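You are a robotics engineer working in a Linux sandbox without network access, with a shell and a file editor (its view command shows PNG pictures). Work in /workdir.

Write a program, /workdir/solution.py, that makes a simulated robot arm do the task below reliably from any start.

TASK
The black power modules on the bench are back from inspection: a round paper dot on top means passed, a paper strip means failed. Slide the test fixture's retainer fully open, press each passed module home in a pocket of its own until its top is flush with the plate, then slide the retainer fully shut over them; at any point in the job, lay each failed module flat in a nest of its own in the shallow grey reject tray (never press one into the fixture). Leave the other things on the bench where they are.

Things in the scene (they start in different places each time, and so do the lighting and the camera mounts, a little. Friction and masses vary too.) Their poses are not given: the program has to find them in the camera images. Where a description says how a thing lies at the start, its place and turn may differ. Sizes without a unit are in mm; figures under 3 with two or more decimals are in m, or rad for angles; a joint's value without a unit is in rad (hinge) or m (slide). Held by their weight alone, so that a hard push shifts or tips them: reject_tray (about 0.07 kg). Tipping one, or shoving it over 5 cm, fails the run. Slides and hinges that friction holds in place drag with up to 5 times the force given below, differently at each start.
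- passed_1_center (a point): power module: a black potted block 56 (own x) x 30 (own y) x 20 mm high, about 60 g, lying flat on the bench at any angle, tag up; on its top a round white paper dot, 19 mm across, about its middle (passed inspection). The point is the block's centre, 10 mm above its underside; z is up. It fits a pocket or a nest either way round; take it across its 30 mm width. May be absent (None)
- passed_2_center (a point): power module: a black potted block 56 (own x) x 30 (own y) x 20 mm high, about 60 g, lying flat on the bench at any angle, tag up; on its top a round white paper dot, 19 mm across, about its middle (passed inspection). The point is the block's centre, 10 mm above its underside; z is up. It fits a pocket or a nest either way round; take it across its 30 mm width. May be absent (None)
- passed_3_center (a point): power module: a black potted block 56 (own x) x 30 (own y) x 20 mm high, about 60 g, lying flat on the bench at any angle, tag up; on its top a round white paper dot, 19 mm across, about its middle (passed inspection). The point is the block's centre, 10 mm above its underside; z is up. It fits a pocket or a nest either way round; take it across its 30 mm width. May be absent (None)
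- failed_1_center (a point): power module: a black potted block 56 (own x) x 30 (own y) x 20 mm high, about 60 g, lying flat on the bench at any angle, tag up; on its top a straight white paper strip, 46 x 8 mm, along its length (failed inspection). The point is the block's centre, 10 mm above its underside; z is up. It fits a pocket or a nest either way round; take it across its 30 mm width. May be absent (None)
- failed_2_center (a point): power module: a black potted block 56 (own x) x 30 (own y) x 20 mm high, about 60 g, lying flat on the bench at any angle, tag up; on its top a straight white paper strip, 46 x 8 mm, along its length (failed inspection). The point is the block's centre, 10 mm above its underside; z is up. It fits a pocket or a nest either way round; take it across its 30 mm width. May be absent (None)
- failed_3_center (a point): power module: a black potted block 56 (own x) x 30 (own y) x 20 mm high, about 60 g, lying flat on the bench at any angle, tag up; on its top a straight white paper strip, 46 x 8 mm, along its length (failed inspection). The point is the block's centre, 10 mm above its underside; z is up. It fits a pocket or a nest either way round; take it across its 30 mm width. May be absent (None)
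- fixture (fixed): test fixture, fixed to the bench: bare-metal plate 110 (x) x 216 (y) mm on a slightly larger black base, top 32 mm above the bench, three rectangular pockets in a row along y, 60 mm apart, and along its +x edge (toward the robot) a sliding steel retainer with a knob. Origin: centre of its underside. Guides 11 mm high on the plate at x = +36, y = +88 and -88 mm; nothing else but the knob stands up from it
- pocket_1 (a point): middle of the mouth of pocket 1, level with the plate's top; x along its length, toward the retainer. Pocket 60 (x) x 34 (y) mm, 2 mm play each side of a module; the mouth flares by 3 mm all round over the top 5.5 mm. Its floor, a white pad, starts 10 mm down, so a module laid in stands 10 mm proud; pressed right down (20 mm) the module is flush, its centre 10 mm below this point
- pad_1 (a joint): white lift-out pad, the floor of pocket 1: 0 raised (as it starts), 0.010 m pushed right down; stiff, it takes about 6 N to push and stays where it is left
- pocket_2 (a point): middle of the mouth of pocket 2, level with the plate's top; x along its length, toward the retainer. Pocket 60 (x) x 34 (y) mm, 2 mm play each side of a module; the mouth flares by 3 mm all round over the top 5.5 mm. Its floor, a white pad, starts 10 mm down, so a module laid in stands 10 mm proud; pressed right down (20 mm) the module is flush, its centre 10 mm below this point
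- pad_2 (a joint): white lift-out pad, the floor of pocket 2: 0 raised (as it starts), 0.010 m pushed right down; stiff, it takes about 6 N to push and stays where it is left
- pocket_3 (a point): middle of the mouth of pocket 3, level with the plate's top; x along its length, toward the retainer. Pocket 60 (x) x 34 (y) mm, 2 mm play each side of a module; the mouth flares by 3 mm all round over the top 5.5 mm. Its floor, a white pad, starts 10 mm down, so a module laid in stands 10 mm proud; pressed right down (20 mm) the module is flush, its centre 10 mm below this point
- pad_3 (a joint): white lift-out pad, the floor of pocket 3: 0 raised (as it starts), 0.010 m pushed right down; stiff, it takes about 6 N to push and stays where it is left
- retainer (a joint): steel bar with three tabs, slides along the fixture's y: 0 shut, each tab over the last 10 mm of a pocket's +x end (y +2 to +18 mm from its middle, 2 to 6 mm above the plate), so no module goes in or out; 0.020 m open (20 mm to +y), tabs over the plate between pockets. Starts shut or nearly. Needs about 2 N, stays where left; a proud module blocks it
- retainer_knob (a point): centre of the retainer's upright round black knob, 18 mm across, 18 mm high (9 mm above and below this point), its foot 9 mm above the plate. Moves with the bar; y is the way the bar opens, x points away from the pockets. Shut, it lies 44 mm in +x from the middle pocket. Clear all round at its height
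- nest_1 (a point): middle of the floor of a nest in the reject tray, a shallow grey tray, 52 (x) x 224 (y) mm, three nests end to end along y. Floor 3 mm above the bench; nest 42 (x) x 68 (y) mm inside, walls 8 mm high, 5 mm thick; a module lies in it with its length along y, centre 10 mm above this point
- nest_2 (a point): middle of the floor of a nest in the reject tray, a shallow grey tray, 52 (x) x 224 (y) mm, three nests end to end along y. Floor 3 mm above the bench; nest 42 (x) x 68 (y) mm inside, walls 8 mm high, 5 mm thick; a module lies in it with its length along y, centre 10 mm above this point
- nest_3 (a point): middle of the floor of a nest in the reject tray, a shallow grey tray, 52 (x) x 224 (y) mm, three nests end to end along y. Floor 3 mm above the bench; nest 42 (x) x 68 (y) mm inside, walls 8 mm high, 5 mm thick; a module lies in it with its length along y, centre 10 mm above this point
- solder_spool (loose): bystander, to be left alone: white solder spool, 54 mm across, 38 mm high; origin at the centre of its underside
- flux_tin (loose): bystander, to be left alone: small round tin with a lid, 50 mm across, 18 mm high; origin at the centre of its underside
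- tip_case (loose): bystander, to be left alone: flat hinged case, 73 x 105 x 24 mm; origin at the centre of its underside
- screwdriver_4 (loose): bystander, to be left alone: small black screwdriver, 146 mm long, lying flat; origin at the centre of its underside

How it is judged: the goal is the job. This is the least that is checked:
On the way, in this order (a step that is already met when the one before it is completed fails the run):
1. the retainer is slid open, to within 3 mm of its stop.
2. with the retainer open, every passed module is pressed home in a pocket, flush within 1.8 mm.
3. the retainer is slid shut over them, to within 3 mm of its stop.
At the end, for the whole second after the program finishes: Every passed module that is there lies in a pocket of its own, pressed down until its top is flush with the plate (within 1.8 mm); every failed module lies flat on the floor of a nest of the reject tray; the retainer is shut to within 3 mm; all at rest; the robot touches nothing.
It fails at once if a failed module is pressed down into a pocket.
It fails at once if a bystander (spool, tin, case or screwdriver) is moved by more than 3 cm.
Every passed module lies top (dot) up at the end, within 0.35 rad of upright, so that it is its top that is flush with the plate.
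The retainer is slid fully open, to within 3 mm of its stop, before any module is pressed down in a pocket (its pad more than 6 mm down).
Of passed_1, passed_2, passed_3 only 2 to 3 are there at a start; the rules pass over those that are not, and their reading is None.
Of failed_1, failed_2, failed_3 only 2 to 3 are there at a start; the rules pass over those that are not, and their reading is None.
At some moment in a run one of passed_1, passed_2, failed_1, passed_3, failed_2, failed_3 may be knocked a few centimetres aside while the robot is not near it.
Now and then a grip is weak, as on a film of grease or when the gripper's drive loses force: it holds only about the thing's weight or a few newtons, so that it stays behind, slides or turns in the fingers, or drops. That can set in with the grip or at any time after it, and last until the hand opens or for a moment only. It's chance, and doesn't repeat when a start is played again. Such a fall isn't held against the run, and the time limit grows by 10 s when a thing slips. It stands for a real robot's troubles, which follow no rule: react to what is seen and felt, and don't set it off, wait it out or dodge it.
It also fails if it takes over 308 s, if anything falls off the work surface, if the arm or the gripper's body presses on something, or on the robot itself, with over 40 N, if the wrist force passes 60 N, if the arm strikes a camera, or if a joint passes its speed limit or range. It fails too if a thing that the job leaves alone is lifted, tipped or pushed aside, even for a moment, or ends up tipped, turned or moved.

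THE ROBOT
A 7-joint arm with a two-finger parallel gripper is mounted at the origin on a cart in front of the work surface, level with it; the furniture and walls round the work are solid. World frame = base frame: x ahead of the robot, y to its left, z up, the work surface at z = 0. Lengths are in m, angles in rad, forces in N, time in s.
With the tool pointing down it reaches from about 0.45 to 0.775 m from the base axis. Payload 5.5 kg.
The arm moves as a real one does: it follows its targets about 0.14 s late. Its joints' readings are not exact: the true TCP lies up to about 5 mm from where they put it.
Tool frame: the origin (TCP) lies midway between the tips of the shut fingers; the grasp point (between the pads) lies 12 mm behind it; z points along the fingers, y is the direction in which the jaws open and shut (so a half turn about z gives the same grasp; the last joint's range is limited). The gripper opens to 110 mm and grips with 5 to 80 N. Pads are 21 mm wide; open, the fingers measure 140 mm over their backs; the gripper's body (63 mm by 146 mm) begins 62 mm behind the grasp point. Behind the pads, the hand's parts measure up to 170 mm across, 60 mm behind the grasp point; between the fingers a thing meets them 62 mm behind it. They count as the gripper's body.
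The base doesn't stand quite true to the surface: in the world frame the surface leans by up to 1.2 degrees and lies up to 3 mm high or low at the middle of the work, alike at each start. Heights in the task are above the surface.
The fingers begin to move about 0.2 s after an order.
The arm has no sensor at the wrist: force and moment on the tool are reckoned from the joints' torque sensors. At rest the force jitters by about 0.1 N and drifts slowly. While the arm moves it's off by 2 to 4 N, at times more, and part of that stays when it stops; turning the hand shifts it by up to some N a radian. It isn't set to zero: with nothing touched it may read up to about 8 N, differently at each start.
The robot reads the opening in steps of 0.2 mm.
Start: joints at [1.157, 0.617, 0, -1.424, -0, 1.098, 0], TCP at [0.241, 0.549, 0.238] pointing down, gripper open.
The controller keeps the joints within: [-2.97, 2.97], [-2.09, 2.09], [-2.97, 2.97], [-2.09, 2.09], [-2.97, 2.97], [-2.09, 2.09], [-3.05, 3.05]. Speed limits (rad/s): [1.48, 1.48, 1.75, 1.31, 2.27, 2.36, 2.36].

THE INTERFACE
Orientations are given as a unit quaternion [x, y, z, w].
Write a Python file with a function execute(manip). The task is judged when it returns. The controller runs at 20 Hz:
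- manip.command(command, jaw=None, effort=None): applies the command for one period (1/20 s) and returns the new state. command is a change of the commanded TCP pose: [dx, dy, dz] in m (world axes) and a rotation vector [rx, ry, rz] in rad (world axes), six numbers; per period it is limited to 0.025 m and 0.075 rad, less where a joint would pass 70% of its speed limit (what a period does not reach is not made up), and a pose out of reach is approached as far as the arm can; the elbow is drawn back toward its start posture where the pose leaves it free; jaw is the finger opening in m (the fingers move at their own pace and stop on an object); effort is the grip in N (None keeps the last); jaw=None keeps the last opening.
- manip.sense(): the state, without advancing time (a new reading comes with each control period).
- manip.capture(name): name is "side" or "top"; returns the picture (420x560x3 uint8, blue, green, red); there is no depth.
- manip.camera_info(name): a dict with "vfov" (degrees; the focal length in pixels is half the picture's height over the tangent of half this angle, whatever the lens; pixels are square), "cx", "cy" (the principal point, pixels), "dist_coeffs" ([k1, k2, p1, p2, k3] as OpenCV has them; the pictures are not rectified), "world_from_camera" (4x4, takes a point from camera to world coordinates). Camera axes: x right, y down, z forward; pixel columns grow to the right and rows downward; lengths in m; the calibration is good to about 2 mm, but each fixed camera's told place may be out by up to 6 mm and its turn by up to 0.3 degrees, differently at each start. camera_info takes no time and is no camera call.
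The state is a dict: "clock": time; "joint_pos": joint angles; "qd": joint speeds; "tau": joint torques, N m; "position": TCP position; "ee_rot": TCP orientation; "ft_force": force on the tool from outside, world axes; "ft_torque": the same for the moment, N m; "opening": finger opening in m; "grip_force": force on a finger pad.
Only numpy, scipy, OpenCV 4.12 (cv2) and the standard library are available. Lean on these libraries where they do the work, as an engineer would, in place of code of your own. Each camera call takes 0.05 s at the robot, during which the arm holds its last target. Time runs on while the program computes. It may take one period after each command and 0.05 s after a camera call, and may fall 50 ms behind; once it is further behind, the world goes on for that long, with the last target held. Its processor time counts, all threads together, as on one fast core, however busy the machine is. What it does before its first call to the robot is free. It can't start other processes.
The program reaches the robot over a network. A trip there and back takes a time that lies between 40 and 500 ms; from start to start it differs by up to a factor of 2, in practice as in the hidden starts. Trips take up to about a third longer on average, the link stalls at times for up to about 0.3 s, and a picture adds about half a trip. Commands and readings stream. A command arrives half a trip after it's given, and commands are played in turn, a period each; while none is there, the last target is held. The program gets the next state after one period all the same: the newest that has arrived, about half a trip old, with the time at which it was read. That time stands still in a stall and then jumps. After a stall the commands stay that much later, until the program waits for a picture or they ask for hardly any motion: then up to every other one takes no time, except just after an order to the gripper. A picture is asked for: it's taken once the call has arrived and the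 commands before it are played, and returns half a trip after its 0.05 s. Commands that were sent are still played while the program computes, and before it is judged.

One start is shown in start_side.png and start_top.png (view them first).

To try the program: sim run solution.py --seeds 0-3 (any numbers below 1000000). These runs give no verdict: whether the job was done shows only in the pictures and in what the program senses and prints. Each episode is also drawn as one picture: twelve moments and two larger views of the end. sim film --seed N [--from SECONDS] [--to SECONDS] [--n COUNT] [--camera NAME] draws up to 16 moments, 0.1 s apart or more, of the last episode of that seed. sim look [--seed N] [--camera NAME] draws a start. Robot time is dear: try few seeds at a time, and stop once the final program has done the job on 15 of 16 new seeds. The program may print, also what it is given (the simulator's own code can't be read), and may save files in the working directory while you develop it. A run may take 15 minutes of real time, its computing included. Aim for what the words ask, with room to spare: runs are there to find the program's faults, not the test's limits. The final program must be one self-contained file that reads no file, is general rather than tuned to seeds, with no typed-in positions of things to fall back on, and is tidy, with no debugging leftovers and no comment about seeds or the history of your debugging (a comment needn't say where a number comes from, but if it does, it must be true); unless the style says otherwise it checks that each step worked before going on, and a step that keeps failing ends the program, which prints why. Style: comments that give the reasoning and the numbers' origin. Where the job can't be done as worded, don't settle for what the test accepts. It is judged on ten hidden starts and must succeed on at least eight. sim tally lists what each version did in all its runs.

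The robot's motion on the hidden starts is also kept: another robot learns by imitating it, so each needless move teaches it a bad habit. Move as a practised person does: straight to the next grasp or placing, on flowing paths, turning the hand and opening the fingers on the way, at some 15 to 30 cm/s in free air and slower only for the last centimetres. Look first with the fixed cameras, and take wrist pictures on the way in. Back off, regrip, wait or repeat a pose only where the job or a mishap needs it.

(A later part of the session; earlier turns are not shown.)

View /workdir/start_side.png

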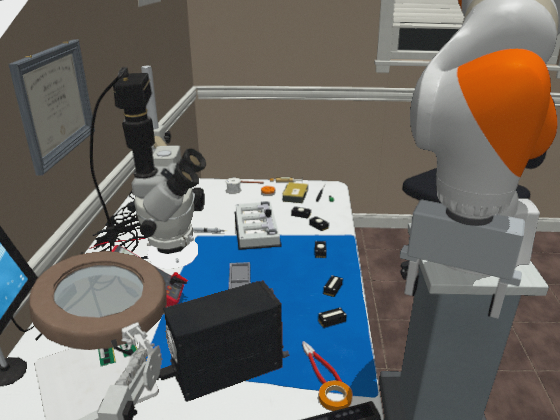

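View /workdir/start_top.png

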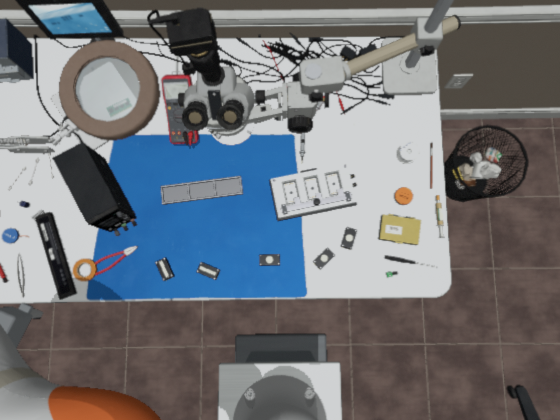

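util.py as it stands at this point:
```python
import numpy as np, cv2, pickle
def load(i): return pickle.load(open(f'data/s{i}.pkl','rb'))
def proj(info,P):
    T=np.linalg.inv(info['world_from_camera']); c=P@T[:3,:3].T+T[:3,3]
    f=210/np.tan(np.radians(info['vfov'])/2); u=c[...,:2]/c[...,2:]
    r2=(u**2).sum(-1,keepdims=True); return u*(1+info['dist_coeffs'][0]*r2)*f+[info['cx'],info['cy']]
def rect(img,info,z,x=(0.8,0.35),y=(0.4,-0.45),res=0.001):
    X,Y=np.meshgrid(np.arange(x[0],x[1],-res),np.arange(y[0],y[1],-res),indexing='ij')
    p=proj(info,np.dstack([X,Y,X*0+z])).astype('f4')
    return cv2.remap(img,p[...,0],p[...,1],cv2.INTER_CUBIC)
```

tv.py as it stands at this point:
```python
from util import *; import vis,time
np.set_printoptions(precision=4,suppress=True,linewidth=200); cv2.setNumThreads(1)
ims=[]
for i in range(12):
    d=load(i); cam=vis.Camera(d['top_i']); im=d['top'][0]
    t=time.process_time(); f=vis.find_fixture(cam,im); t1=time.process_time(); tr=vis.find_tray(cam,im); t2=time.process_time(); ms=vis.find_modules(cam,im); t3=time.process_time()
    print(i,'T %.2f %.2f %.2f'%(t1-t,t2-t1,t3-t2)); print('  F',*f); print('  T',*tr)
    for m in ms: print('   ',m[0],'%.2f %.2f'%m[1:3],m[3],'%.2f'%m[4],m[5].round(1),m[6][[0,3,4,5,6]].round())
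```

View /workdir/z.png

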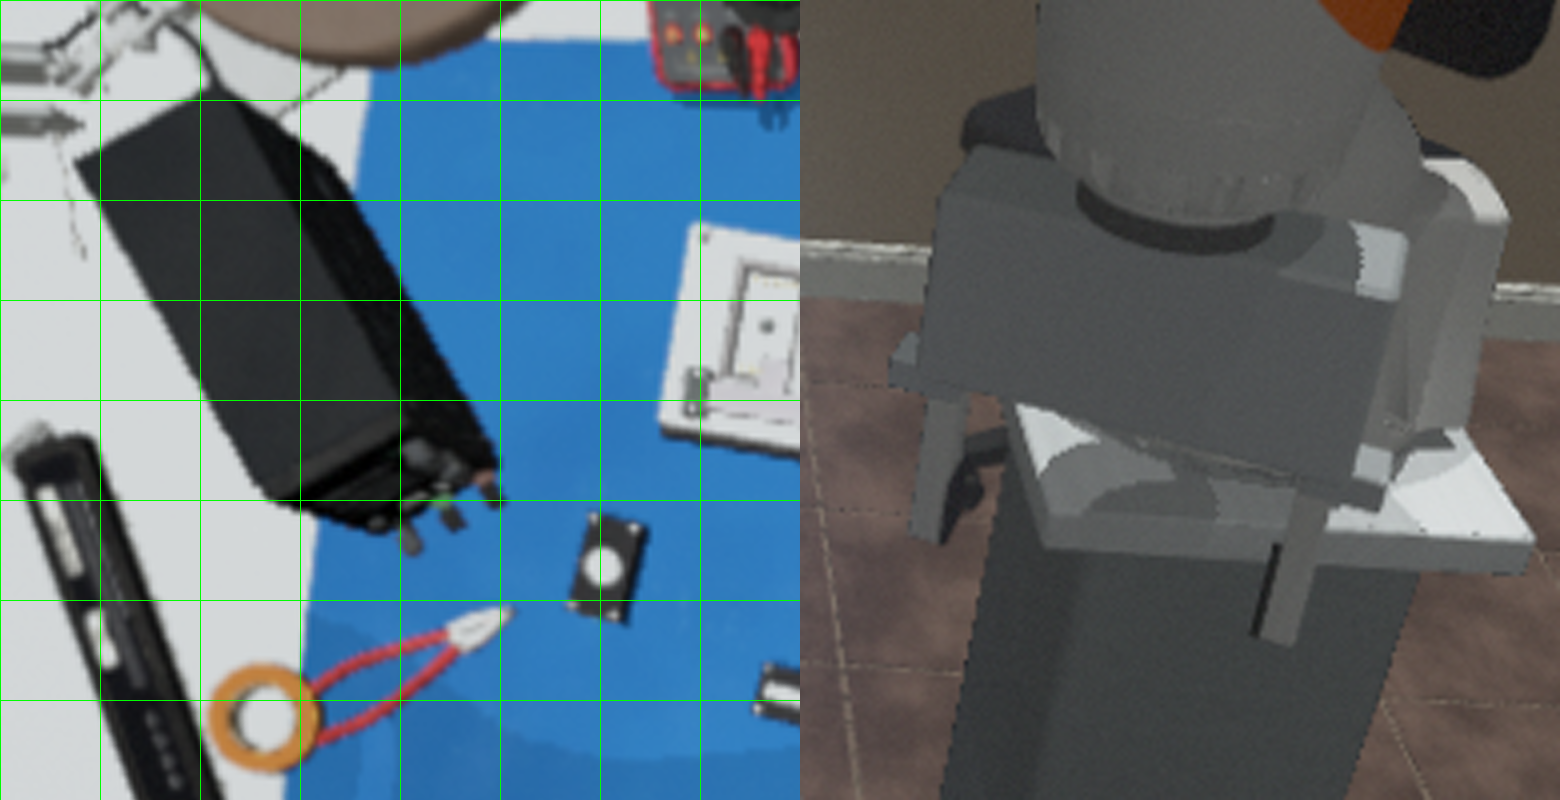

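```bash
cd /workdir; cat > solution.py <<'E'
"""Sort inspected power modules: failed ones into the reject tray, passed ones into the fixture.

The top camera finds everything to about a millimetre relative to everything else, but its
mounting error shifts the whole scene by up to a centimetre, twice what a pocket forgives. The
retainer has to be opened first in any case, so the fingers measure that shift on its knob.
After that each module is one pick and one placing. Pictures are taken while the hand lets go,
to check earlier placings and to notice a module that has been knocked aside.

Lengths are in m. A flat pose is [x, y, angle]; heights are above the bench mat.
"""
from dataclasses import dataclass
from itertools import product

import cv2
import numpy as np
from scipy.optimize import least_squares
from scipy.spatial.transform import Rotation
from scipy.special import expit

MM = 1e-3
PERIOD = 0.05

# ---- Sizes from the task description. The fixture's frame is put at its middle pocket. ----
MODULE = np.array([56, 30, 20]) * MM
PLATE_TOP = 32 * MM
PAD_TRAVEL = 10 * MM
PAD_TOP = PLATE_TOP - 10 * MM
POCKETS = np.array([[0, -60], [0, 0], [0, 60]]) * MM
KNOB_X, KNOB_RADIUS, KNOB_TOP = 44 * MM, 9 * MM, PLATE_TOP + 27 * MM
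RETAINER_TRAVEL = 20 * MM
TRAY = np.array([52, 224, 11]) * MM
NESTS = np.array([[0, -73], [0, 0], [0, 73]]) * MM  # 68 mm nests and 5 mm walls
NEST_FLOOR = 3 * MM
NEST_PLAY = 6 * MM
FINGER = np.array([21, 15]) * MM  # pad width; thickness (140 - 110) / 2

# ---- The cell, which is the same at every start. ----
# The mat's height in the arm's own readings, touched with the fingertips at a dozen spots:
# 1.5 mm at x = 0.55, rising 22 mm per m of x, level in y. The bare bench is 2 mm lower.
BENCH_Z, BENCH_X, BENCH_SLOPE = 1.5 * MM, 0.55, 0.022
# The microscope's eyepieces, triangulated from the two cameras, reach to x = 0.70 at the height
# of the wrist, whose radius is 0.07. In this band of y the wrist has to stay behind WRIST_MAX_X.
WRIST_MAX_X, MICROSCOPE_Y = 0.615, (0.0, 0.29)
# Link lengths of a KUKA iiwa 14; they reproduce the start pose. HAND is wrist centre to TCP.
SHOULDER, UPPER_ARM, FOREARM, HAND = 0.36, 0.42, 0.40, 0.284
WRIST_MIN_RADIUS = 0.42  # the elbow meets its limit at 0.412
# The controller clips at 70 % of the speed limits and never makes the loss up, so plan for 58 %.
JOINT_SPEED = 0.58 * np.array([1.48, 1.48, 1.31, 2.36])  # joints 1, 2, 4 and 7

# ---- Handling. ----
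TRAVEL_SPEED, TURN_SPEED = 0.28, 1.3
TIP_HEIGHT = 7.5 * MM  # fingertips above a module's underside: it enters a pocket past the flare
TIP_GAP = 1.5 * MM  # the arm gives only 30 to 80 N/mm downward, so the tips never touch down
PICK_OPENING = 46 * MM  # 8 mm to spare on each side
MODULE_GRIP = 15  # N: carries 60 g easily, yet a module that is stopped slips before 40 N
KNOB_GRIP = 12  # N: the jaws yield at twice this, well over the retainer's 10 N at worst
KNOB_OPENING = 17.5 * MM  # what the gripper reads on the 18 mm knob
MAX_TRIES = 5


class Failure(Exception):
    """The job can't go on; the message says why."""


# =========================================== Geometry ===========================================

def bench_z(xy):
    return BENCH_Z + BENCH_SLOPE * (np.asarray(xy)[..., 0] - BENCH_X)


def rot2(angle):
    c, s = np.cos(angle), np.sin(angle)
    return np.array([[c, -s], [s, c]])


def to_world(pose, local):
    return np.asarray(local) @ rot2(pose[2]).T + pose[:2]


def to_local(pose, xy):
    return (np.asarray(xy)[..., :2] - pose[:2]) @ rot2(pose[2])


def distance(a, b):
    return np.linalg.norm(np.asarray(a)[..., :2] - np.asarray(b)[..., :2], axis=-1)


def half_turn_wrap(angle):
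    return (angle + np.pi / 2) % np.pi - np.pi / 2


def grid(xs, ys):
    return np.stack(np.meshgrid(xs, ys, indexing="ij"), -1)


def smoothstep(t):
    t = np.clip(t, 0, 1)
    return t * t * (3 - 2 * t)


def box_gap(p, centre, half):
    """Distance from points p to an axis-parallel rectangle, 0 inside it."""
    return np.linalg.norm(np.maximum(abs(p - centre) - half, 0), axis=-1)


# ============================================ Vision ============================================

class Camera:
    def __init__(self, info):
        self.focal = 210 / np.tan(np.radians(info["vfov"]) / 2)
        self.centre = np.array([info["cx"], info["cy"]])
        self.k1, self.k2, _, _, self.k3 = info["dist_coeffs"]
        mount = np.array(info["world_from_camera"])
        self.axes, self.eye = mount[:3, :3], mount[:3, 3]

    def pixels(self, xy, height):
        world = np.concatenate([xy, (bench_z(xy) + height)[..., None]], -1)
        p = (world - self.eye) @ self.axes
        u = p[..., :2] / p[..., 2:]
        r2 = (u * u).sum(-1, keepdims=True)
        return u * (1 + r2 * (self.k1 + r2 * (self.k2 + r2 * self.k3))) * self.focal + self.centre

    def sample(self, image, xy, height):
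        """The image resampled on a grid of bench points at one height: a true-to-scale plan."""
        uv = self.pixels(xy, height).astype(np.float32)
        return cv2.remap(image, uv, None, cv2.INTER_CUBIC, borderMode=cv2.BORDER_REPLICATE)

    def parallax(self, xy):
        """How far a point at xy seems to move outward per unit of its height."""
        return (xy[:2] - self.eye[:2]) / self.eye[2]


def soft_box(p, half, blur=MM):
    return expit((half[0] - abs(p[..., 0])) / blur) * expit((half[1] - abs(p[..., 1])) / blur)


def soft_disc(p, radius, blur=MM):
    return expit((radius - np.hypot(p[..., 0], p[..., 1])) / blur)


def draw_tag(p, passed):
    return soft_disc(p, 9.5 * MM) if passed else soft_box(p, (23 * MM, 4 * MM))


def draw_fixture(p):
    """The dark marks on the plate: knob, guides, pocket walls and a spot in each pad's middle."""
    dark = soft_disc(p - [KNOB_X - 4 * MM, 0], KNOB_RADIUS)  # its height moves it 4 mm in view
    for pocket in POCKETS:
        q = p - pocket
        walls = soft_box(q, (33 * MM, 20 * MM)) - soft_box(q, (28 * MM, 15 * MM))
        dark += 0.35 * walls * (q[..., 0] < 22 * MM) + 0.6 * soft_disc(q, 3 * MM)
    for y in (-88 * MM, 88 * MM):
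        dark += 0.5 * soft_box(p - [KNOB_X - 2 * MM, y], (13 * MM, 6 * MM))
    return -dark


def draw_tray(p):
    """Where the tray has edges. Its shade of grey varies too much to be matched itself."""
    nests = sum(soft_box(p - nest, (18 * MM, 31 * MM)) for nest in NESTS)
    return soft_box(p, TRAY[:2] / 2 + 2 * MM) - nests


PLAN_STEP = 2.5 * MM  # about one pixel of the top camera
PLAN = grid(0.30 + PLAN_STEP * np.arange(192), -0.45 + PLAN_STEP * np.arange(360))


class Matcher:
    """Normalised correlation of drawn shapes with the plan of the work area, at several angles.

    The shapes' spectra are made before the run starts, when computing is free.
    """

    def __init__(self, drawings, half, degrees):
        self.bank = []
        offsets = grid(*(np.fft.fftfreq(n, 1 / n) * PLAN_STEP for n in PLAN.shape[:2]))
        for angle in np.radians(degrees):
            p = offsets @ rot2(angle)
            mask = (abs(p) <= half).all(-1)
            spectra = []
            for draw in drawings:
                values = draw(p[mask])
                shape = np.zeros(mask.shape, np.float32)
                shape[mask] = (values - values.mean()) / (values.std() * np.sqrt(len(values)))
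                spectra.append(cv2.dft(shape))
            self.bank.append((angle, int(mask.sum()), cv2.dft(mask.astype(np.float32)), spectra))

    def match(self, plan, noise):
        """Maps of the best score, its angle and its drawing. Contrast below noise scores low."""
        def correlate(a, b):
            return cv2.idft(cv2.mulSpectrums(a, b, 0, conjB=True), flags=cv2.DFT_SCALE)

        plan = plan - plan.mean()
        first, second = cv2.dft(plan), cv2.dft(plan * plan)
        best, angles, kinds = np.zeros((3,) + plan.shape, np.float32)
        for angle, count, mask, spectra in self.bank:
            spread = np.sqrt(correlate(second, mask) - correlate(first, mask) ** 2 / count
                             + count * noise ** 2)
            for kind, spectrum in enumerate(spectra):
                score = correlate(first, spectrum) / spread
                better = score > best
                best[better], angles[better], kinds[better] = score[better], angle, kind
        return best, angles, kinds


# The fixture's retainer faces the robot and the tray lies across; both were seen up to 16 degrees
# off that, and twice as much is searched.
FIXTURE_MATCHER = Matcher([draw_fixture], (50 * MM, 100 * MM), np.arange(148, 213, 4))
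TRAY_MATCHER = Matcher([draw_tray], TRAY[:2] / 2 + 9 * MM, np.arange(-32, 33, 4))
MODULE_MATCHER = Matcher([lambda p, k=k: draw_tag(p, k) - soft_box(p, MODULE / 2) for k in (0, 1)],
                         MODULE[:2] / 2 + 4 * MM, np.arange(0, 180, 15))


def peak(score):
    return np.unravel_index(score.argmax(), score.shape)


def lightness(picture):
    """A grey image in which the blue mat, even in shadow, is as light as the bench and the tags."""
    image = picture.astype(np.float32)
    blueness = np.maximum(image[..., 0] - image[..., 2], 0)
    return np.minimum(image.max(2) + 0.6 * blueness, 225)


def find_fixture(camera, picture):
    """Match the whole plate coarsely, then take the pose from the three pads' centre spots."""
    grey = picture.max(2).astype(np.float32)
    score, angles, _ = FIXTURE_MATCHER.match(camera.sample(grey, PLAN, PLATE_TOP), 5)
    i = peak(score)
    coarse = np.r_[PLAN[i], angles[i]]
    window, kernel = (np.arange(-n, n + 1) * 0.25 * MM for n in (52, 24))
    spot = -soft_disc(grid(kernel, kernel), 3 * MM).astype(np.float32)
    spots = []
    for xy in to_world(coarse, POCKETS):
        patch = camera.sample(grey, grid(window, window) + xy, PAD_TOP)
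        j = peak(cv2.matchTemplate(patch, spot, cv2.TM_CCOEFF_NORMED))
        spots.append(xy + window[list(j)] - kernel[0])
    row = spots[2] - spots[0]
    pose = np.r_[np.mean(spots, 0), np.arctan2(-row[0], row[1]) % (2 * np.pi)]
    if score[i] < 0.5 or distance(spots, to_world(pose, POCKETS)).max() > 2 * MM:
        raise Failure("the fixture can't be found in the top picture")
    return pose


def find_tray(camera, picture):
    """Match the tray's edges coarsely, then fit its outline."""
    image = picture.astype(np.float32)
    plan = camera.sample(image, PLAN, TRAY[2] / 2)
    slope = np.sqrt((cv2.Sobel(plan, -1, 1, 0) ** 2 + cv2.Sobel(plan, -1, 0, 1) ** 2).mean(2)) / 8
    # Clipped, so that the tray's faint edges count as much as the strong ones of other things.
    score, angles, _ = TRAY_MATCHER.match(np.minimum(slope, 10), 1)
    i = peak(score)
    if score[i] < 0.45:
        raise Failure("the reject tray can't be found in the top picture")
    return fit_tray(camera, image, fit_tray(camera, image, np.r_[PLAN[i], angles[i]]))


def fit_tray(camera, image, pose):
    """Find the outline on short scans across the four sides and fit the rectangle to it."""
    scan = np.arange(-16, 17) * 0.5 * MM
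    rows, offsets = [], []
    for (axis, count), side in product(((0, 20), (1, 6)), (-1, 1)):
        stations = np.linspace(-1, 1, count) * (TRAY[1 - axis] / 2 - 9 * MM)
        local = grid(side * (TRAY[axis] / 2 + scan), stations)
        points = to_world(pose, local[..., ::-1] if axis else local)
        # On a side facing away from the camera the outline is the rim, otherwise the foot.
        away = side * rot2(pose[2])[:, axis] @ camera.parallax(points.mean((0, 1))) > 0
        colours = camera.sample(image, points, TRAY[2] * away)
        contrast = np.linalg.norm(colours - colours[-3:].mean(0), axis=2)
        for station, line in zip(stations, contrast.T):
            level = np.median(line[:14]) / 2
            if level > 5:
                offsets.append(side * scan[np.nonzero(line > level)[0][-1]])
                rows.append([0, 1, station, side] if axis else [1, 0, -station, side])
    if len(rows) < 12:
        return pose
    rows, offsets = np.array(rows), np.array(offsets)
    x = least_squares(lambda x: (rows @ x - offsets) / MM, np.zeros(4), loss="soft_l1", f_scale=0.5).x
    return np.r_[to_world(pose, x[:2]), pose[2] + x[2]]


def fit_module(camera, grey, pose, passed, base):
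    """Refine a module's pose; None if no module with that tag is there.

    The picture is modelled as background, side walls, top, four corner studs (measured in the
    pictures) and the tag, which may be stuck on off centre. Their shades are solved for too.
    """
    points = to_world(pose, grid(np.arange(-36, 37, 2), np.arange(-22, 23, 2)) * MM)
    seen = camera.sample(grey, points, base + MODULE[2]).ravel()
    points = points.reshape(-1, 2)
    foot = camera.parallax(pose) * MODULE[2]
    scale = np.array([MM, MM, 0.03])

    def solve(x):
        at = pose + x[:3] * scale
        p = to_local(at, points)
        top = soft_box(p, MODULE / 2)
        body = np.maximum(top, soft_box(p + foot @ rot2(at[2]), MODULE / 2))
        layers = np.stack([draw_tag(p - x[3:] * MM, passed), top, body - top,
                           soft_disc(abs(p) - [24.5 * MM, 11.5 * MM], 2.2 * MM),
                           1 - body, (1 - body) * p[:, 0], (1 - body) * p[:, 1]], 1)
        shades = np.linalg.solve(layers.T @ layers + 1e-9 * np.eye(7), layers.T @ seen)
        return np.r_[layers @ shades - seen, 10 * x[3:]], shades

    x = least_squares(lambda x: solve(x)[0], np.zeros(5), method="lm", ftol=3e-3, max_nfev=40).x
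    residual, shades = solve(x)
    # Modules explain over 0.89 of the variance, with tags over 100 grey levels lighter than the
    # top; look-alikes on the bench stay under 0.76.
    if 1 - residual.var() / seen.var() < 0.8 or shades[0] < 60:
        return None
    return pose + x[:3] * scale


def module_candidates(camera, grey):
    """Rough poses and tags of whatever looks like a module, best first."""
    score, angles, kinds = MODULE_MATCHER.match(camera.sample(grey, PLAN, MODULE[2]), 10)
    while score.max() > 0.55:
        i = peak(score)
        yield np.r_[PLAN[i], angles[i]], bool(kinds[i])
        cv2.circle(score, (int(i[1]), int(i[0])), int(25 * MM / PLAN_STEP), 0, -1)


def side_window(camera, picture, pose, margin):
    """The part of a side picture that shows the module at pose, with a margin in pixels."""
    corners = to_world(pose, grid([-1, 1], [-1, 1]) * MODULE[:2] / 2)
    uv = np.concatenate([camera.pixels(corners, h) for h in (0, MODULE[2])]).reshape(-1, 2)
    size = np.ptp(uv, axis=0).astype(int) + 2 * margin
    return cv2.getRectSubPix(lightness(picture), tuple(size.tolist()), tuple(uv.mean(0).tolist()))


# ============================================ Motion ============================================
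# A hand pose is [x, y, height, yaw, lean x, lean y]. The jaws close across the yaw direction;
# the lean is the angle by which the wrist is tipped that way from above the fingertips.

def hand_pose(xy, height, yaw, lean=(0, 0)):
    return np.r_[xy[:2], height, yaw, lean]


def tcp(pose):
    """Position and orientation of the tool for a hand pose, square to the sloping bench."""
    tip = Rotation.from_rotvec([-pose[5], pose[4] - BENCH_SLOPE, 0])
    return (np.r_[pose[:2], pose[2] + bench_z(pose)],
            tip * Rotation.from_euler("xz", [np.pi, pose[3]]))


def joint_angles(poses):
    """Joints 1, 2, 4 and 7 with the elbow up: good enough to plan speeds and ranges."""
    wrist = poses[..., :2] + HAND * poses[..., 4:]
    radius = np.linalg.norm(wrist, axis=-1)
    rise = poses[..., 2] + HAND * np.cos(np.linalg.norm(poses[..., 4:], axis=-1)) - SHOULDER
    cosine = (radius ** 2 + rise ** 2 - UPPER_ARM ** 2 - FOREARM ** 2) / (2 * UPPER_ARM * FOREARM)
    q4 = np.arccos(np.clip(cosine, -1, 1))
    q2 = np.arctan2(radius, rise) - np.arctan2(FOREARM * np.sin(q4), UPPER_ARM + FOREARM * np.cos(q4))
    q1 = np.arctan2(wrist[..., 1], wrist[..., 0])
    return np.stack([q1, q2, q4, q1 + np.pi - poses[..., 3]], -1)


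def lean_for(xy):
    """The least lean that keeps the wrist off the microscope and the elbow off its limit."""
    radius = np.hypot(xy[0], xy[1])
    lean = xy[:2] / radius * max(WRIST_MIN_RADIUS + HAND * BENCH_SLOPE - radius, 0) / HAND
    if MICROSCOPE_Y[0] < xy[1] < MICROSCOPE_Y[1]:
        lean[0] -= max(xy[0] - WRIST_MAX_X, 0) / HAND
    return lean


def tip_dip(yaw, lean, opening):
    """How far the lowest fingertip corner lies below the TCP when the hand leans."""
    return abs(lean @ rot2(yaw)) @ [FINGER[0] / 2, opening / 2 + FINGER[1]]


def line(start, end):
    return np.linspace(start, end, 40)


class Arm:
    """Streams hand poses and keeps track of the last one commanded."""

    def __init__(self, manip):
        self.manip = manip
        self.state = manip.sense()
        self.order = {}
        self.position = np.array(self.state["position"])
        self.rotation = Rotation.from_quat(self.state["ee_rot"])
        heading = self.rotation.apply([1, 0, 0])
        self.pose = hand_pose(self.position, self.height, np.arctan2(heading[1], heading[0]) % (2 * np.pi),
                              (BENCH_SLOPE, 0))

    @property
    def height(self):
        return self.state["position"][2] - bench_z(self.state["position"])

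    @property
    def opening(self):
        return self.state["opening"]

    @property
    def force(self):
        return np.array(self.state["ft_force"])

    def jaws(self, opening, effort=None):
        """Send this gripper order along with the next step."""
        self.order = {"jaw": opening, "effort": effort}

    def step(self, pose=None):
        self.pose = self.pose if pose is None else np.array(pose)
        position, rotation = tcp(self.pose)
        change = np.r_[position - self.position, (rotation * self.rotation.inv()).as_rotvec()]
        self.state = self.manip.command(change, **self.order)
        self.position, self.rotation, self.order = position, rotation, {}

    def lower(self, by):
        self.step(self.pose - [0, 0, by, 0, 0, 0])

    def follow(self, path, end_speed=0.06, each_step=None):
        """Run along a path of hand poses; each_step may cut it short by returning True."""
        moves = np.diff(path, axis=0)
        lengths = np.linalg.norm(moves[:, :3], axis=1)
        done = np.cumsum(lengths) - lengths / 2
        # Speed up at 0.9 m/s^2, and brake so as to cover the last 8 mm at end_speed.
        left = np.maximum(lengths.sum() - done - 8 * MM, 0)
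        speed = np.minimum(TRAVEL_SPEED, np.sqrt(np.minimum(0.05 ** 2 + 1.8 * done, end_speed ** 2 + 1.2 * left)))
        times = np.max([lengths / speed, np.linalg.norm(moves[:, 3:], axis=1) / TURN_SPEED,
                        (abs(np.diff(joint_angles(path), axis=0)) / JOINT_SPEED).max(1)], 0)
        times = np.r_[0, np.cumsum(times + 1e-6)]
        ticks = np.linspace(0, times[-1], int(np.ceil(times[-1] / PERIOD)) + 1)
        ticks = np.convolve(np.pad(ticks, 1, mode="edge"), np.ones(3) / 3, "full")[2:-2]
        for t in np.r_[ticks[1:], times[-1]]:
            self.step([np.interp(t, times, column) for column in path.T])
            if each_step and each_step():
                return False
        return True

    def wait(self, until, limit=2.0):
        """Hold still until a condition is met; False if it isn't within the limit in seconds."""
        for _ in range(int(limit / PERIOD)):
            self.step()
            if until():
                return True
        return False

    def arrived(self, within):
        return np.linalg.norm(self.state["position"] - self.position) < within

    def close(self, effort):
        """Shut the jaws until they stop; returns the wrist force read before they touched."""
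        start, readings = self.opening, [self.state]

        def stopped():
            if self.state["clock"] > readings[-1]["clock"]:  # a stalled link repeats its reading
                readings.append(self.state)
            last = [r["opening"] for r in readings[-2:]]
            return last[-1] < start - MM and np.ptp(last) < 0.3 * MM

        self.jaws(0.0, effort)
        self.wait(stopped)
        return np.array([r for r in readings if r["opening"] > start - MM][-1]["ft_force"])

    def hides(self, camera, xy):
        """Whether the arm may be between the camera and a module at xy."""
        q1, q2 = self.state["joint_pos"][:2]
        shoulder = np.array([0, 0, SHOULDER])
        elbow = shoulder + UPPER_ARM * np.array([np.sin(q2) * np.cos(q1), np.sin(q2) * np.sin(q1), np.cos(q2)])
        up = self.rotation.apply([0, 0, -1])
        chain = [shoulder, elbow, self.position + HAND * up, self.position + 0.08 * up]
        points = np.concatenate([np.linspace(a, b, 10) for a, b in zip(chain, chain[1:])])
        ray = np.r_[xy[:2], 0] - camera.eye
        gaps = np.linalg.norm(np.cross(points - camera.eye, ray / np.linalg.norm(ray)), axis=1)
        return gaps.min() < 0.12  # links up to 0.09 in radius, and half a module


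# ============================================ Scene =============================================

@dataclass(eq=False)
class Module:
    pose: np.ndarray
    passed: bool
    base: float = 0.0  # height of its underside
    sure: bool = True  # the pictures agree that it is at this pose
    placed: bool = False  # laid in a nest or pressed home
    side_view: tuple = None  # side picture and pose when the top camera last located it
    tries: int = 0


class Scene:
    """What lies where, kept up to date from the two cameras."""

    def __init__(self, manip, arm):
        self.manip, self.arm = manip, arm
        self.top, self.side = (Camera(manip.camera_info(name)) for name in ("top", "side"))
        picture, side_picture = manip.capture("top"), manip.capture("side")
        self.fixture = find_fixture(self.top, picture)
        self.tray = find_tray(self.top, picture)
        self.knob_y = 0.0
        self.modules = []
        for module in self.new_modules(lightness(picture)):
            if module.base == 0:
                module.side_view = (side_picture, module.pose.copy())
                self.modules.append(module)
        counts = [sum(m.passed == kind for m in self.modules) for kind in (True, False)]
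        print("found %d passed and %d failed modules" % tuple(counts))
        if not all(2 <= n <= 3 for n in counts):
            raise Failure("there should be 2 or 3 modules of each kind")

    def shift(self, offset):
        """Move everything the top camera has measured, and will measure, into the arm's frame."""
        for point in [self.top.eye, self.fixture, self.tray] + [m.pose for m in self.modules]:
            point[:2] += offset

    def height_near(self, xy, radius=0.0, ignore=None):
        """Height of the tallest known thing within a radius of each point."""
        f, t = to_local(self.fixture, xy), to_local(self.tray, xy)
        parts = [(box_gap(f, [8 * MM, 0], [58 * MM, 111 * MM]), PLATE_TOP),
                 (box_gap(f, [38 * MM, 0], [18 * MM, 105 * MM]), PLATE_TOP + 6 * MM),  # bar and tabs
                 (box_gap(abs(f), [KNOB_X, 88 * MM], [14 * MM, 7 * MM]) + (f[..., 0] < 0), PLATE_TOP + 11 * MM),
                 (distance(f, [KNOB_X, self.knob_y]) - KNOB_RADIUS, KNOB_TOP),
                 (box_gap(t, 0, TRAY[:2] / 2), TRAY[2])]
        parts += [(box_gap(to_local(m.pose, xy), 0, MODULE[:2] / 2), m.base + MODULE[2])
                  for m in self.modules if m is not ignore]
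        return np.max([np.where(gap <= radius, height, 0) for gap, height in parts], 0)

    def base_at(self, xy):
        """Height of the underside of a module lying at xy, to within 5 mm on the fixture."""
        if box_gap(to_local(self.fixture, xy), [8 * MM, 0], [58 * MM, 111 * MM]) == 0:
            return PLATE_TOP - 5 * MM
        return NEST_FLOOR if box_gap(to_local(self.tray, xy), 0, TRAY[:2] / 2) == 0 else 0.0

    def in_nest(self, pose):
        """Whether all four corners are inside one nest's walls, give or take 1.5 mm of fit."""
        corners = to_local(self.tray, to_world(pose, grid([-1, 1], [-1, 1]) * MODULE[:2] / 2))
        inside = MODULE[1::-1] / 2 + NEST_PLAY + 1.5 * MM
        return any((abs(corners - nest) < inside).all() for nest in NESTS)

    def free_slots(self, module):
        """Poses of the empty pockets or nests for a module, its length along the pose's x."""
        frame, slots, turn = (self.fixture, POCKETS, 0) if module.passed else (self.tray, NESTS, np.pi / 2)
        poses = [np.r_[xy, frame[2] + turn] for xy in to_world(frame, slots)]
        outline = grid(np.linspace(-1, 1, 5), np.linspace(-1, 1, 3)) * MODULE[:2] / 2
        return [pose for pose in poses
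                if all(box_gap(to_local(m.pose, to_world(pose, outline)), 0, MODULE[:2] / 2).min() > 3 * MM
                       for m in self.modules if m is not module and (m.sure or m.placed))]

    def new_modules(self, grey):
        """Modules in a top picture other than those already accounted for."""
        found = []
        for pose, passed in module_candidates(self.top, grey):
            known = found + [m for m in self.modules if m.sure or m.placed]
            if any(distance(pose, m.pose) < 20 * MM for m in known):
                continue
            base = self.base_at(pose)
            pose[:2] -= self.top.parallax(pose) * base
            pose = fit_module(self.top, grey, pose, passed, base)
            if pose is not None:
                found.append(Module(pose, passed, base))
        return found

    def unmoved_from_side(self, module, picture):
        """Whether the side picture shows the module within a pixel of where it was before."""
        if module.side_view is None:
            return False
        before, pose = module.side_view
        score = cv2.matchTemplate(side_window(self.side, picture, pose, 7),
                                  side_window(self.side, before, pose, 2), cv2.TM_CCOEFF_NORMED)
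        return score.max() > 0.75 and abs(np.array(peak(score)) - 5).max() <= 1

    def look(self):
        """Check each module that isn't pressed home, from the side where the arm hides it."""
        grey = lightness(self.manip.capture("top"))
        loose = any(not m.placed for m in self.modules)
        side_picture = self.manip.capture("side") if loose else None
        for m in self.modules:
            if m.passed and m.placed:
                continue
            hidden = self.arm.hides(self.top, m.pose)
            pose = None if hidden else fit_module(self.top, grey, m.pose, m.passed, m.base)
            if pose is not None:
                if m.placed or not m.sure or distance(pose, m.pose) > 2 * MM or abs(pose[2] - m.pose[2]) > 0.06:
                    self.update(m, pose, side_picture)
            elif not hidden:
                m.sure = m.placed = False
                m.side_view = None
            elif not m.placed:
                m.sure = self.unmoved_from_side(m, side_picture)
        if any(not m.sure and not m.placed for m in self.modules):
            for new in self.new_modules(grey):
                lost = [m for m in self.modules if not m.sure and m.passed == new.passed]
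                if lost:
                    self.update(min(lost, key=lambda m: (m.placed, distance(m.pose, new.pose))),
                                new.pose, side_picture)

    def update(self, module, pose, side_picture):
        module.pose, module.base, module.sure = pose, self.base_at(pose), True
        module.placed = not module.passed and self.in_nest(pose)
        module.side_view = None if side_picture is None else (side_picture, pose.copy())


# ============================================= Job ==============================================

@dataclass
class Transfer:
    module: Module
    slot: np.ndarray
    pick: np.ndarray
    place: np.ndarray
    opening: float
    cost: float


class Job:
    def __init__(self, manip):
        self.arm = Arm(manip)
        self.scene = Scene(manip, self.arm)

    def run(self):
        self.open_retainer()
        self.sort_modules()
        self.shut_retainer()
        self.sort_modules()  # does nothing unless the last picture shows a reject out of its nest
        self.arm.follow(line(self.arm.pose, self.arm.pose + [0, 0, 0.06, 0, 0, 0]), end_speed=0.1)
        self.arm.wait(lambda: self.arm.arrived(2 * MM))

    # ---- Paths ----

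    def arch(self, goal, carried=None):
        """A path straight up, over in one low curve, and straight down to the goal.

        It is kept low so that a module that slips has little way to fall. The hand turns only
        in the curve, where it is clear of everything.
        """
        start = self.arm.pose
        radius = 40 * MM if carried else 45 * MM  # a module or the open fingers, and a margin
        margin = 7 * MM + (TIP_HEIGHT + 2 * MM if carried else 0)

        def floor(xy, reach):
            # The tip case, at 24 mm, is the tallest bystander near the modules.
            return np.maximum(self.scene.height_near(xy, reach, carried), 24 * MM) + margin

        t = np.linspace(0, 1, 101)
        across = smoothstep(t)[:, None]
        curve = start + across * (goal - start)
        # Bow the path outward where the straight line would fold the elbow to its limit.
        reach = np.linalg.norm(curve[:, :2] + HAND * curve[:, 4:], axis=1, keepdims=True)
        bow = 4 * across * (1 - across)
        short = (min(0.44, reach[0, 0], reach[-1, 0]) - reach[1:-1]) / bow[1:-1]
        curve[:, :2] *= 1 + max(short.max(), 0) * bow / reach
        # The height is a cubic Bezier curve whose two inner points are just high enough.
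        first, last = (max(p[2], floor(p, radius + 15 * MM)) for p in (start, goal))
        ends, inner = first * (1 - t) ** 3 + last * t ** 3, 3 * t * (1 - t)
        crest = max(((floor(curve, radius) - ends)[1:-1] / inner[1:-1]).max(),
                    min(first, last) + 0.15 * distance(start, goal), max(first, last) * 0.75)
        curve[:, 2] = ends + crest * inner
        return np.concatenate([line(start, curve[0]), curve[1:-1], line(curve[-1], goal)])

    def move(self, goal, opening=None, end_speed=0.06):
        """Take the empty hand to a pose, setting the jaws once they are clear of things."""
        arm = self.arm
        start = arm.pose

        def set_jaws():
            nonlocal opening
            if opening is not None and distance(arm.pose, start) > 0:
                arm.jaws(opening)
                opening = None

        arm.follow(self.arch(goal), end_speed, set_jaws)

    def nearest_yaw(self, yaw):
        """Of the yaws that give the same grasp, the nearest to the hand's."""
        return self.arm.pose[3] + half_turn_wrap(yaw - self.arm.pose[3])

    def release(self, opening):
        """Let go, using the time the fingers take to start moving for the pictures."""
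        self.arm.jaws(opening)
        self.arm.step()
        self.scene.look()
        if not self.arm.wait(lambda: self.arm.opening > opening - 5 * MM):
            raise Failure("the gripper doesn't open")

    # ---- The retainer ----

    def knob_pose(self, x, y, yaw):
        xy = to_world(self.scene.fixture, [x, y])
        return hand_pose(xy, KNOB_TOP - 14 * MM, yaw, lean_for(xy))  # tips 4 mm above its foot

    def feel_knob(self, axis, free_force):
        """The knob's coordinate along the jaws, in the fixture's frame, and the push on the hand.

        The jaws move together, so a knob that can't give way stops them when one pad touches:
        the hand is then off centre by half the excess opening, to the side the force shows.
        """
        arm, fixture = self.arm, self.scene.fixture
        push = (arm.force - free_force)[:2] @ rot2(fixture[2])[:, axis]
        off_centre = max(arm.opening - KNOB_OPENING, 0) / 2
        return to_local(fixture, arm.state["position"])[axis] + np.sign(push) * off_centre, push

    def gripping_knob(self):
        return self.arm.opening > 12 * MM and self.arm.state["grip_force"] > 0.7 * KNOB_GRIP

    def regrip_knob(self, pose):
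        print("weak grip on the knob: gripping it afresh")
        arm = self.arm
        arm.jaws(max(arm.opening + 8 * MM, 36 * MM))
        arm.wait(lambda: arm.state["grip_force"] < 0.1 and arm.opening > 33 * MM)
        arm.follow(line(arm.pose, pose))
        return arm.close(KNOB_GRIP)

    def push_knob(self, x, limit, free_force):
        """Slide the knob toward y = limit until it stops, and return its y there.

        At the stop the jaws are prised open at twice their grip, which caps the force however
        late the news arrives.
        """
        arm, fixture = self.arm, self.scene.fixture
        way = np.sign(limit - to_local(fixture, arm.pose)[1])

        def stopped():
            return arm.opening > KNOB_OPENING + 1.5 * MM and way * self.feel_knob(1, free_force)[1] < -KNOB_GRIP

        for _ in range(MAX_TRIES):
            y = to_local(fixture, arm.pose)[1]
            while way * (limit - y) > 0 and not stopped() and self.gripping_knob():
                y += way * 0.022 * PERIOD
                arm.step(self.knob_pose(x, y, arm.pose[3]))
            arm.wait(lambda: arm.arrived(2.5 * MM), 0.6)  # the push bends the arm by 2 mm
            arm.step()
            if stopped() and self.gripping_knob():
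                return self.feel_knob(1, free_force)[0]
            y = to_local(fixture, arm.state["position"])[1] - way * max(arm.opening - KNOB_OPENING, 0) / 2
            free_force = self.regrip_knob(self.knob_pose(x, y, arm.pose[3]))
        raise Failure("the retainer's stop can't be felt")

    def open_retainer(self):
        """Open the retainer, and measure the top camera's offset on the way.

        The knob is taken across the slide, where it is rigid, which gives x. The hand turns a
        quarter turn as it slides, so that it meets the stop with a pad, which gives y.
        """
        arm, scene = self.arm, self.scene
        along = scene.fixture[2]
        self.move(self.knob_pose(KNOB_X, 0, self.nearest_yaw(along + np.pi / 2)), opening=56 * MM)
        free_force = arm.close(KNOB_GRIP)
        for _ in range(MAX_TRIES):
            if self.gripping_knob():
                break
            free_force = self.regrip_knob(arm.pose)
        else:
            raise Failure("the fingers get no grip on the retainer's knob")
        x = self.feel_knob(0, free_force)[0]
        start, end = arm.pose, self.knob_pose(x, 14 * MM, along)
        centred = self.knob_pose(x, 0, along)
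        for t in np.linspace(0, 1, 30)[1:]:
            pose = start + (end - start) * (t + smoothstep(t)) / 2
            pose[:2] = start[:2] + (centred - start)[:2] * smoothstep(3 * t) + (end - centred)[:2] * t
            arm.step(pose)
        y = self.push_knob(x, RETAINER_TRAVEL + 20 * MM, free_force)
        offset = np.array([x - KNOB_X, y - RETAINER_TRAVEL])
        print("retainer open; the camera is off by %.1f, %.1f mm" % tuple(offset / MM))
        if np.linalg.norm(offset) > 20 * MM:  # 6 mm and 0.3 degrees of the camera, 5 mm of the arm
            raise Failure("the knob stopped too far from where the retainer should be open")
        scene.shift(rot2(along) @ offset)
        scene.knob_y = RETAINER_TRAVEL
        self.release(max(PICK_OPENING, arm.opening + 10 * MM))

    def shut_retainer(self):
        arm = self.arm
        yaw = self.nearest_yaw(self.scene.fixture[2])
        self.move(self.knob_pose(KNOB_X, RETAINER_TRAVEL, yaw), opening=34 * MM)
        y = self.push_knob(KNOB_X, -4 * MM, arm.close(KNOB_GRIP))
        self.scene.knob_y = y
        self.release(40 * MM)
        if y > 2 * MM:
            raise Failure("the retainer is blocked %.1f mm short of shut" % (y / MM))
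        print("retainer shut, %.1f mm from where its stop should be" % (y / MM))

    # ---- The modules ----

    def sort_modules(self):
        """Move modules until all are placed and each reject has been seen in its nest."""
        blind = 0
        while pending := [m for m in self.scene.modules if not (m.placed and m.sure)]:
            transfers = [t for m in pending if m.sure for t in self.transfers(m)]
            unseen = [m for m in pending if not m.sure]
            if transfers:
                blind = 0
                self.carry_out(min(transfers, key=lambda t: t.cost))
            elif self.scene.knob_y > 10 * MM and all(m.placed for m in pending):
                return  # the picture taken at the knob will show the tray
            elif unseen and blind < 3:
                self.step_aside(unseen[0].pose, blind)
                blind += 1
            else:
                raise Failure("a module can't be found tag up" if unseen else "a module can't be grasped")

    def step_aside(self, xy, attempt=0):
        """Swing the arm out of the top camera's line to xy and look; further on later attempts."""
        arm = self.arm
        spot, now = np.arctan2(xy[1], xy[0]), np.arctan2(arm.pose[1], arm.pose[0])
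        options = [a for a in (spot - 0.6, spot + 0.6) if abs(a) < 0.95]
        bearing = min(options, key=lambda a: abs(a - now))
        if attempt:
            bearing = np.sign(now) * (1.0 if attempt == 1 else -1.0)
        yaw = np.clip(arm.pose[3], bearing + np.pi - 2.5, bearing + np.pi + 2.5)
        # 0.16 high, the fingers pass over the black box at the left, which is 0.14 high.
        goal = hand_pose(0.45 * rot2(bearing)[:, 0], 0.16 if bearing > 0.5 else 0.09, yaw)
        self.move(goal, opening=PICK_OPENING, end_speed=0.15)
        arm.wait(lambda: arm.arrived(0.02))
        self.scene.look()

    def finger_room(self, module):
        """Grasp point, opening and tip height at which the fingers come down on nothing."""
        best = None
        for opening, along in product((PICK_OPENING, 38 * MM), (0, -8 * MM, 8 * MM)):
            across = opening / 2 + np.linspace(0, FINGER[1], 3)
            tips = grid(along + np.linspace(-1, 1, 3) * FINGER[0] / 2, np.r_[-across, across])
            below = self.scene.height_near(to_world(module.pose, tips), 3 * MM, module).max()
            height = max(module.base + TIP_HEIGHT, below + TIP_GAP)
            if best is None or height < best[2] - MM:
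                best = along, opening, height
        return best

    def transfers(self, module):
        """The ways to take a module to a free slot, costed roughly in seconds."""
        arm, scene = self.arm, self.scene
        if module.passed and scene.knob_y < 10 * MM:
            return
        # A module knocked out of sight could lie where a finger would come down.
        if any(not (m.sure or m.placed) and distance(m.pose, module.pose) < 0.12 for m in scene.modules):
            return
        along, opening, height = self.finger_room(module)
        if height > module.base + MODULE[2] - 5 * MM:
            return
        spot = to_world(module.pose, [along, 0])
        for slot, i, j in product(scene.free_slots(module), (-1, 0, 1), (-1, 0, 1)):
            pick_yaw = self.nearest_yaw(module.pose[2]) + i * np.pi
            turn = half_turn_wrap(slot[2] - module.pose[2]) + j * np.pi
            target = slot[:2] + rot2(turn) @ (spot - module.pose[:2])
            lean = lean_for(target)
            # For a pocket the lean is about the jaw axis, so a module taken with the same lean
            # goes in level. A nest has room for one that is let go slightly rolled.
            pick_lean = rot2(-turn) @ lean if module.passed else np.zeros(2)
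            strain = lean_for(spot + HAND * pick_lean)
            pick = hand_pose(spot, height, pick_yaw, pick_lean + strain)
            pick[2] += tip_dip(pick_yaw, pick[4:], opening) * (height > module.base + TIP_HEIGHT)
            rim = PLATE_TOP if module.passed else TRAY[2]
            place = hand_pose(target, rim + TIP_GAP + tip_dip(pick_yaw + turn, lean, PICK_OPENING),
                              pick_yaw + turn, lean)
            roll = joint_angles(np.array([pick, place]))[:, 3]
            if abs(roll).max() > 2.8:
                continue
            cost = (max(distance(arm.pose, pick) / TRAVEL_SPEED, abs(pick_yaw - arm.pose[3]) / TURN_SPEED)
                    + max(distance(pick, place) / TRAVEL_SPEED, abs(turn) / TURN_SPEED)
                    + 0.15 * abs(roll[1]) + 5 * np.linalg.norm(lean) + 30 * np.linalg.norm(strain)
                    # Rejects go first, so that the job ends at the fixture; but a hemmed-in module
                    # waits for its neighbour, and one lying on the fixture is cleared at once.
                    + 10 * module.passed + 20 * ((along, opening) != (0, PICK_OPENING))
                    - 50 * (module.base > 0))
            yield Transfer(module, slot, pick, place, opening, cost)

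    def holding(self):
        return abs(self.arm.opening - MODULE[1]) < 3 * MM

    def carry_out(self, transfer):
        arm, module = self.arm, transfer.module
        module.tries += 1
        if module.tries > MAX_TRIES:
            raise Failure("a module has gone wrong %d times" % MAX_TRIES)
        self.move(transfer.pick, opening=transfer.opening)
        arm.close(MODULE_GRIP)
        if not self.holding():
            return self.recover(module, "the jaws closed to %.1f mm" % (arm.opening / MM), module.pose)
        arrived = arm.follow(self.arch(transfer.place, carried=module), 0.04, lambda: not self.holding())
        if not arrived:
            return self.recover(module, "the module slipped out", arm.state["position"])
        module.pose, module.sure, module.placed = transfer.slot.copy(), False, True
        if module.passed:
            module.base = PAD_TOP
            if not self.press_home(transfer.place):
                return self.recover(module, "the module isn't lying in its pocket", transfer.slot)
            module.base, module.sure = PAD_TOP - PAD_TRAVEL, True
            self.scene.look()
        else:
            module.base = NEST_FLOOR
            self.release(PICK_OPENING)

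    def recover(self, module, what, where):
        print(what + ": looking for it")
        arm = self.arm
        module.pose[:2] = where[:2]
        module.sure = module.placed = False
        module.side_view = None
        if arm.opening > 5 * MM:
            opening = max(arm.opening + 8 * MM, 40 * MM)
            arm.jaws(opening)
            arm.wait(lambda: arm.opening > opening - 4 * MM)
        self.step_aside(where)

    def press_home(self, place):
        """Let the module go in its pocket and press it flush; False if it isn't seated there."""
        arm = self.arm
        dip = tip_dip(place[3], place[4:] * 1.0, -2 * FINGER[1])
        top = PAD_TOP + MODULE[2] + dip
        arm.jaws(38 * MM)
        arm.wait(lambda: arm.opening > 34 * MM)
        # The jaws shut 2.5 mm above a seated module's top. That doubles as a gauge: one that
        # rests on the rim stands higher and stops them, and pressing it would be a hard collision.
        above = hand_pose(place, top + 2.5 * MM, place[3], place[4:])
        arm.follow(line(arm.pose, above))
        arm.close(MODULE_GRIP)
        if arm.opening > 3 * MM:
            return False
        # The pad gives way at a steady 6 to 30 N. Its stop is 10 mm below the first touch.
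        free, untouched = arm.force[2], arm.height
        flush = top - PAD_TRAVEL
        while arm.pose[2] > flush + 0.4 * MM:
            arm.lower(min(0.7 * MM, arm.pose[2] - flush - 0.399 * MM))
            if arm.force[2] - free < 3.5:
                untouched = arm.height
            else:
                flush = max(flush, untouched - PAD_TRAVEL - 0.5 * MM)
        drag = arm.force[2] - free
        print("   DBG untouched %.2f drag %.1f" % ((untouched - top) / MM, drag))
        if drag < 3.5:
            return False
        # Creep onto the stop: at 1.2 mm/s the quarter second of lag adds only 10 N.
        while arm.force[2] - free < drag + 4 and arm.pose[2] > flush - 2 * MM:
            if arm.pose[2] - arm.height < -1.2 * MM:
                arm.step()
            else:
                arm.lower(0.06 * MM)
        proud = arm.height - dip - PLATE_TOP
        print("pressed home: top %.1f mm from the plate, %.0f N" % (proud / MM, arm.force[2] - free))
        return proud < 1.5 * MM


def execute(manip):
    try:
        Job(manip).run()
        print("job done")
    except Failure as failure:
        print("stopped:", failure)
E
cat > devtail.py <<'E'

import pickle as _pk, time as _tm
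_execute = execute
class _P:
    def __init__(s,m): s.m=m; s.log=[]; s.pics=[]; s.job=None; s.info={n:m.camera_info(n) for n in('top','side')}; s.key='%d'%(s.info['top']['world_from_camera'][0,3]*1e6); s.f=open('data/r_%s.pkl'%s.key,'wb'); s.put('info',s.info); s.t=0
    def put(s,*a): _pk.dump(a,s.f); s.f.flush()
    def sense(s): return s.m.sense()
    def camera_info(s,n): return s.m.camera_info(n)
    def capture(s,n):
        p=s.m.capture(n); s.put('pic',n,s.t,p); return p
    def command(s,c,jaw=None,effort=None):
        if 'HOOK' in globals(): c,jaw,effort=HOOK(s,c,jaw,effort)
        r=s.m.command(c,jaw,effort); s.t=r['clock']; s.put('s',dict(r,d=c,jaw=jaw)); return r
_print=print
def execute(m):
    global print
    p=_P(m); _print('KEY',p.key)
    print=lambda *a:_print('%.1f'%p.t,*a)
    _co=Job.carry_out
    def co(self,t):
        p.job=self
        print('  ->', 'P' if t.module.passed else 'F', 'pick',t.pick.round(3),'place',t.place.round(3),'open %.0f'%(t.opening*1e3)); return _co(self,t)
    Job.carry_out=co
    _up=Scene.update
    def up(self,mod,pose,sp):
        d=to_local(mod.pose,pose)*1e3
        if not(mod.placed and mod.sure and np.hypot(*d)<2): print('     upd','P' if mod.passed else 'F','placed' if mod.placed else 'loose',d.round(1),'%.1f deg'%np.degrees(half_turn_wrap(pose[2]-mod.pose[2])))
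        return _up(self,mod,pose,sp)
    Scene.update=up
    _lk=Scene.look
    def lk(self):
        _lk(self)
        u=[m.pose[:2].round(3) for m in self.modules if not(m.sure or m.placed)]
        if u: print('     unsure',u)
    Scene.look=lk
    _sa=Job.step_aside
    def sa(self,*a): print('     ASIDE',a); return _sa(self,*a)
    Job.step_aside=sa
    _execute(p)
E
cat > tv.py <<'E'
from util import *; import solution as S,time
np.set_printoptions(precision=4,suppress=True,linewidth=200); cv2.setNumThreads(1)
class M:
    def __init__(s,d): s.d=d
    def camera_info(s,n): return s.d[n+'_i']
    def capture(s,n): return s.d[n][0]
for i in range(12):
    d=load(i); t=time.process_time(); sc=S.Scene(M(d),None); print(i,'%.2f'%(time.process_time()-t),sc.fixture,sc.tray, len(list(S.module_candidates(sc.top,S.lightness(d['top'][0])))))
    if i in(2,11):
        for m in sc.modules: print('    ',m.passed,m.pose)
E
python3 tv.py
```

```text
found 2 passed and 3 failed modules
0 0.79 [0.6197 0.2032 2.9448] [ 0.6059 -0.0819  0.1235] 7
found 2 passed and 3 failed modules
1 1.16 [ 0.5787 -0.1458  3.3175] [ 0.6273  0.17   -0.0555] 6
found 3 passed and 3 failed modules
2 0.44 [0.5812 0.1134 2.977 ] [ 0.6107 -0.1756 -0.2679] 8
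     True [ 0.4494 -0.2035  2.609 ]
     False [ 0.4363 -0.0232  0.6156]
     True [0.4394 0.1395 1.6696]
     False [ 0.4124 -0.1257  1.9922]
     True [0.3747 0.3164 2.8917]
     False [0.4009 0.2369 2.9796]
found 2 passed and 2 failed modules
3 0.31 [ 0.5411 -0.1739  3.1738] [ 0.6377  0.1293 -0.2022] 6
found 2 passed and 3 failed modules
4 0.35 [0.5995 0.179  2.9667] [ 0.5805 -0.0876 -0.2055] 6
found 2 passed and 2 failed modules
5 0.40 [ 0.5754 -0.1463  3.0546] [ 0.5983  0.2127 -0.2783] 7
found 2 passed and 2 failed modules
6 0.30 [0.6527 0.1871 3.0946] [ 0.6408 -0.0891 -0.1038] 7
found 2 passed and 3 failed modules
7 0.42 [ 0.5433 -0.0971  3.0415] [0.5744 0.1755 0.1962] 8
found 3 passed and 2 failed modules
8 0.28 [0.6158 0.2061 3.2541] [ 0.5922 -0.1444 -0.0842] 6
found 2 passed and 3 failed modules
9 0.74 [ 0.6269 -0.1553  3.2501] [0.5642 0.1281 0.2503] 7
found 2 passed and 2 failed modules
10 0.31 [0.6033 0.1809 2.9999] [ 0.5739 -0.0966  0.1977] 5
found 3 passed and 2 failed modules
11 0.36 [0.5972 0.1895 2.9534] [ 0.5778 -0.1478 -0.2205] 7
     True [ 0.474  -0.0029  2.6917]
     True [ 0.4089 -0.2339  0.6095]
     True [0.4645 0.2463 0.5785]
     False [0.4566 0.0793 1.5898]
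     False [ 0.4563 -0.1597  1.0813]
```

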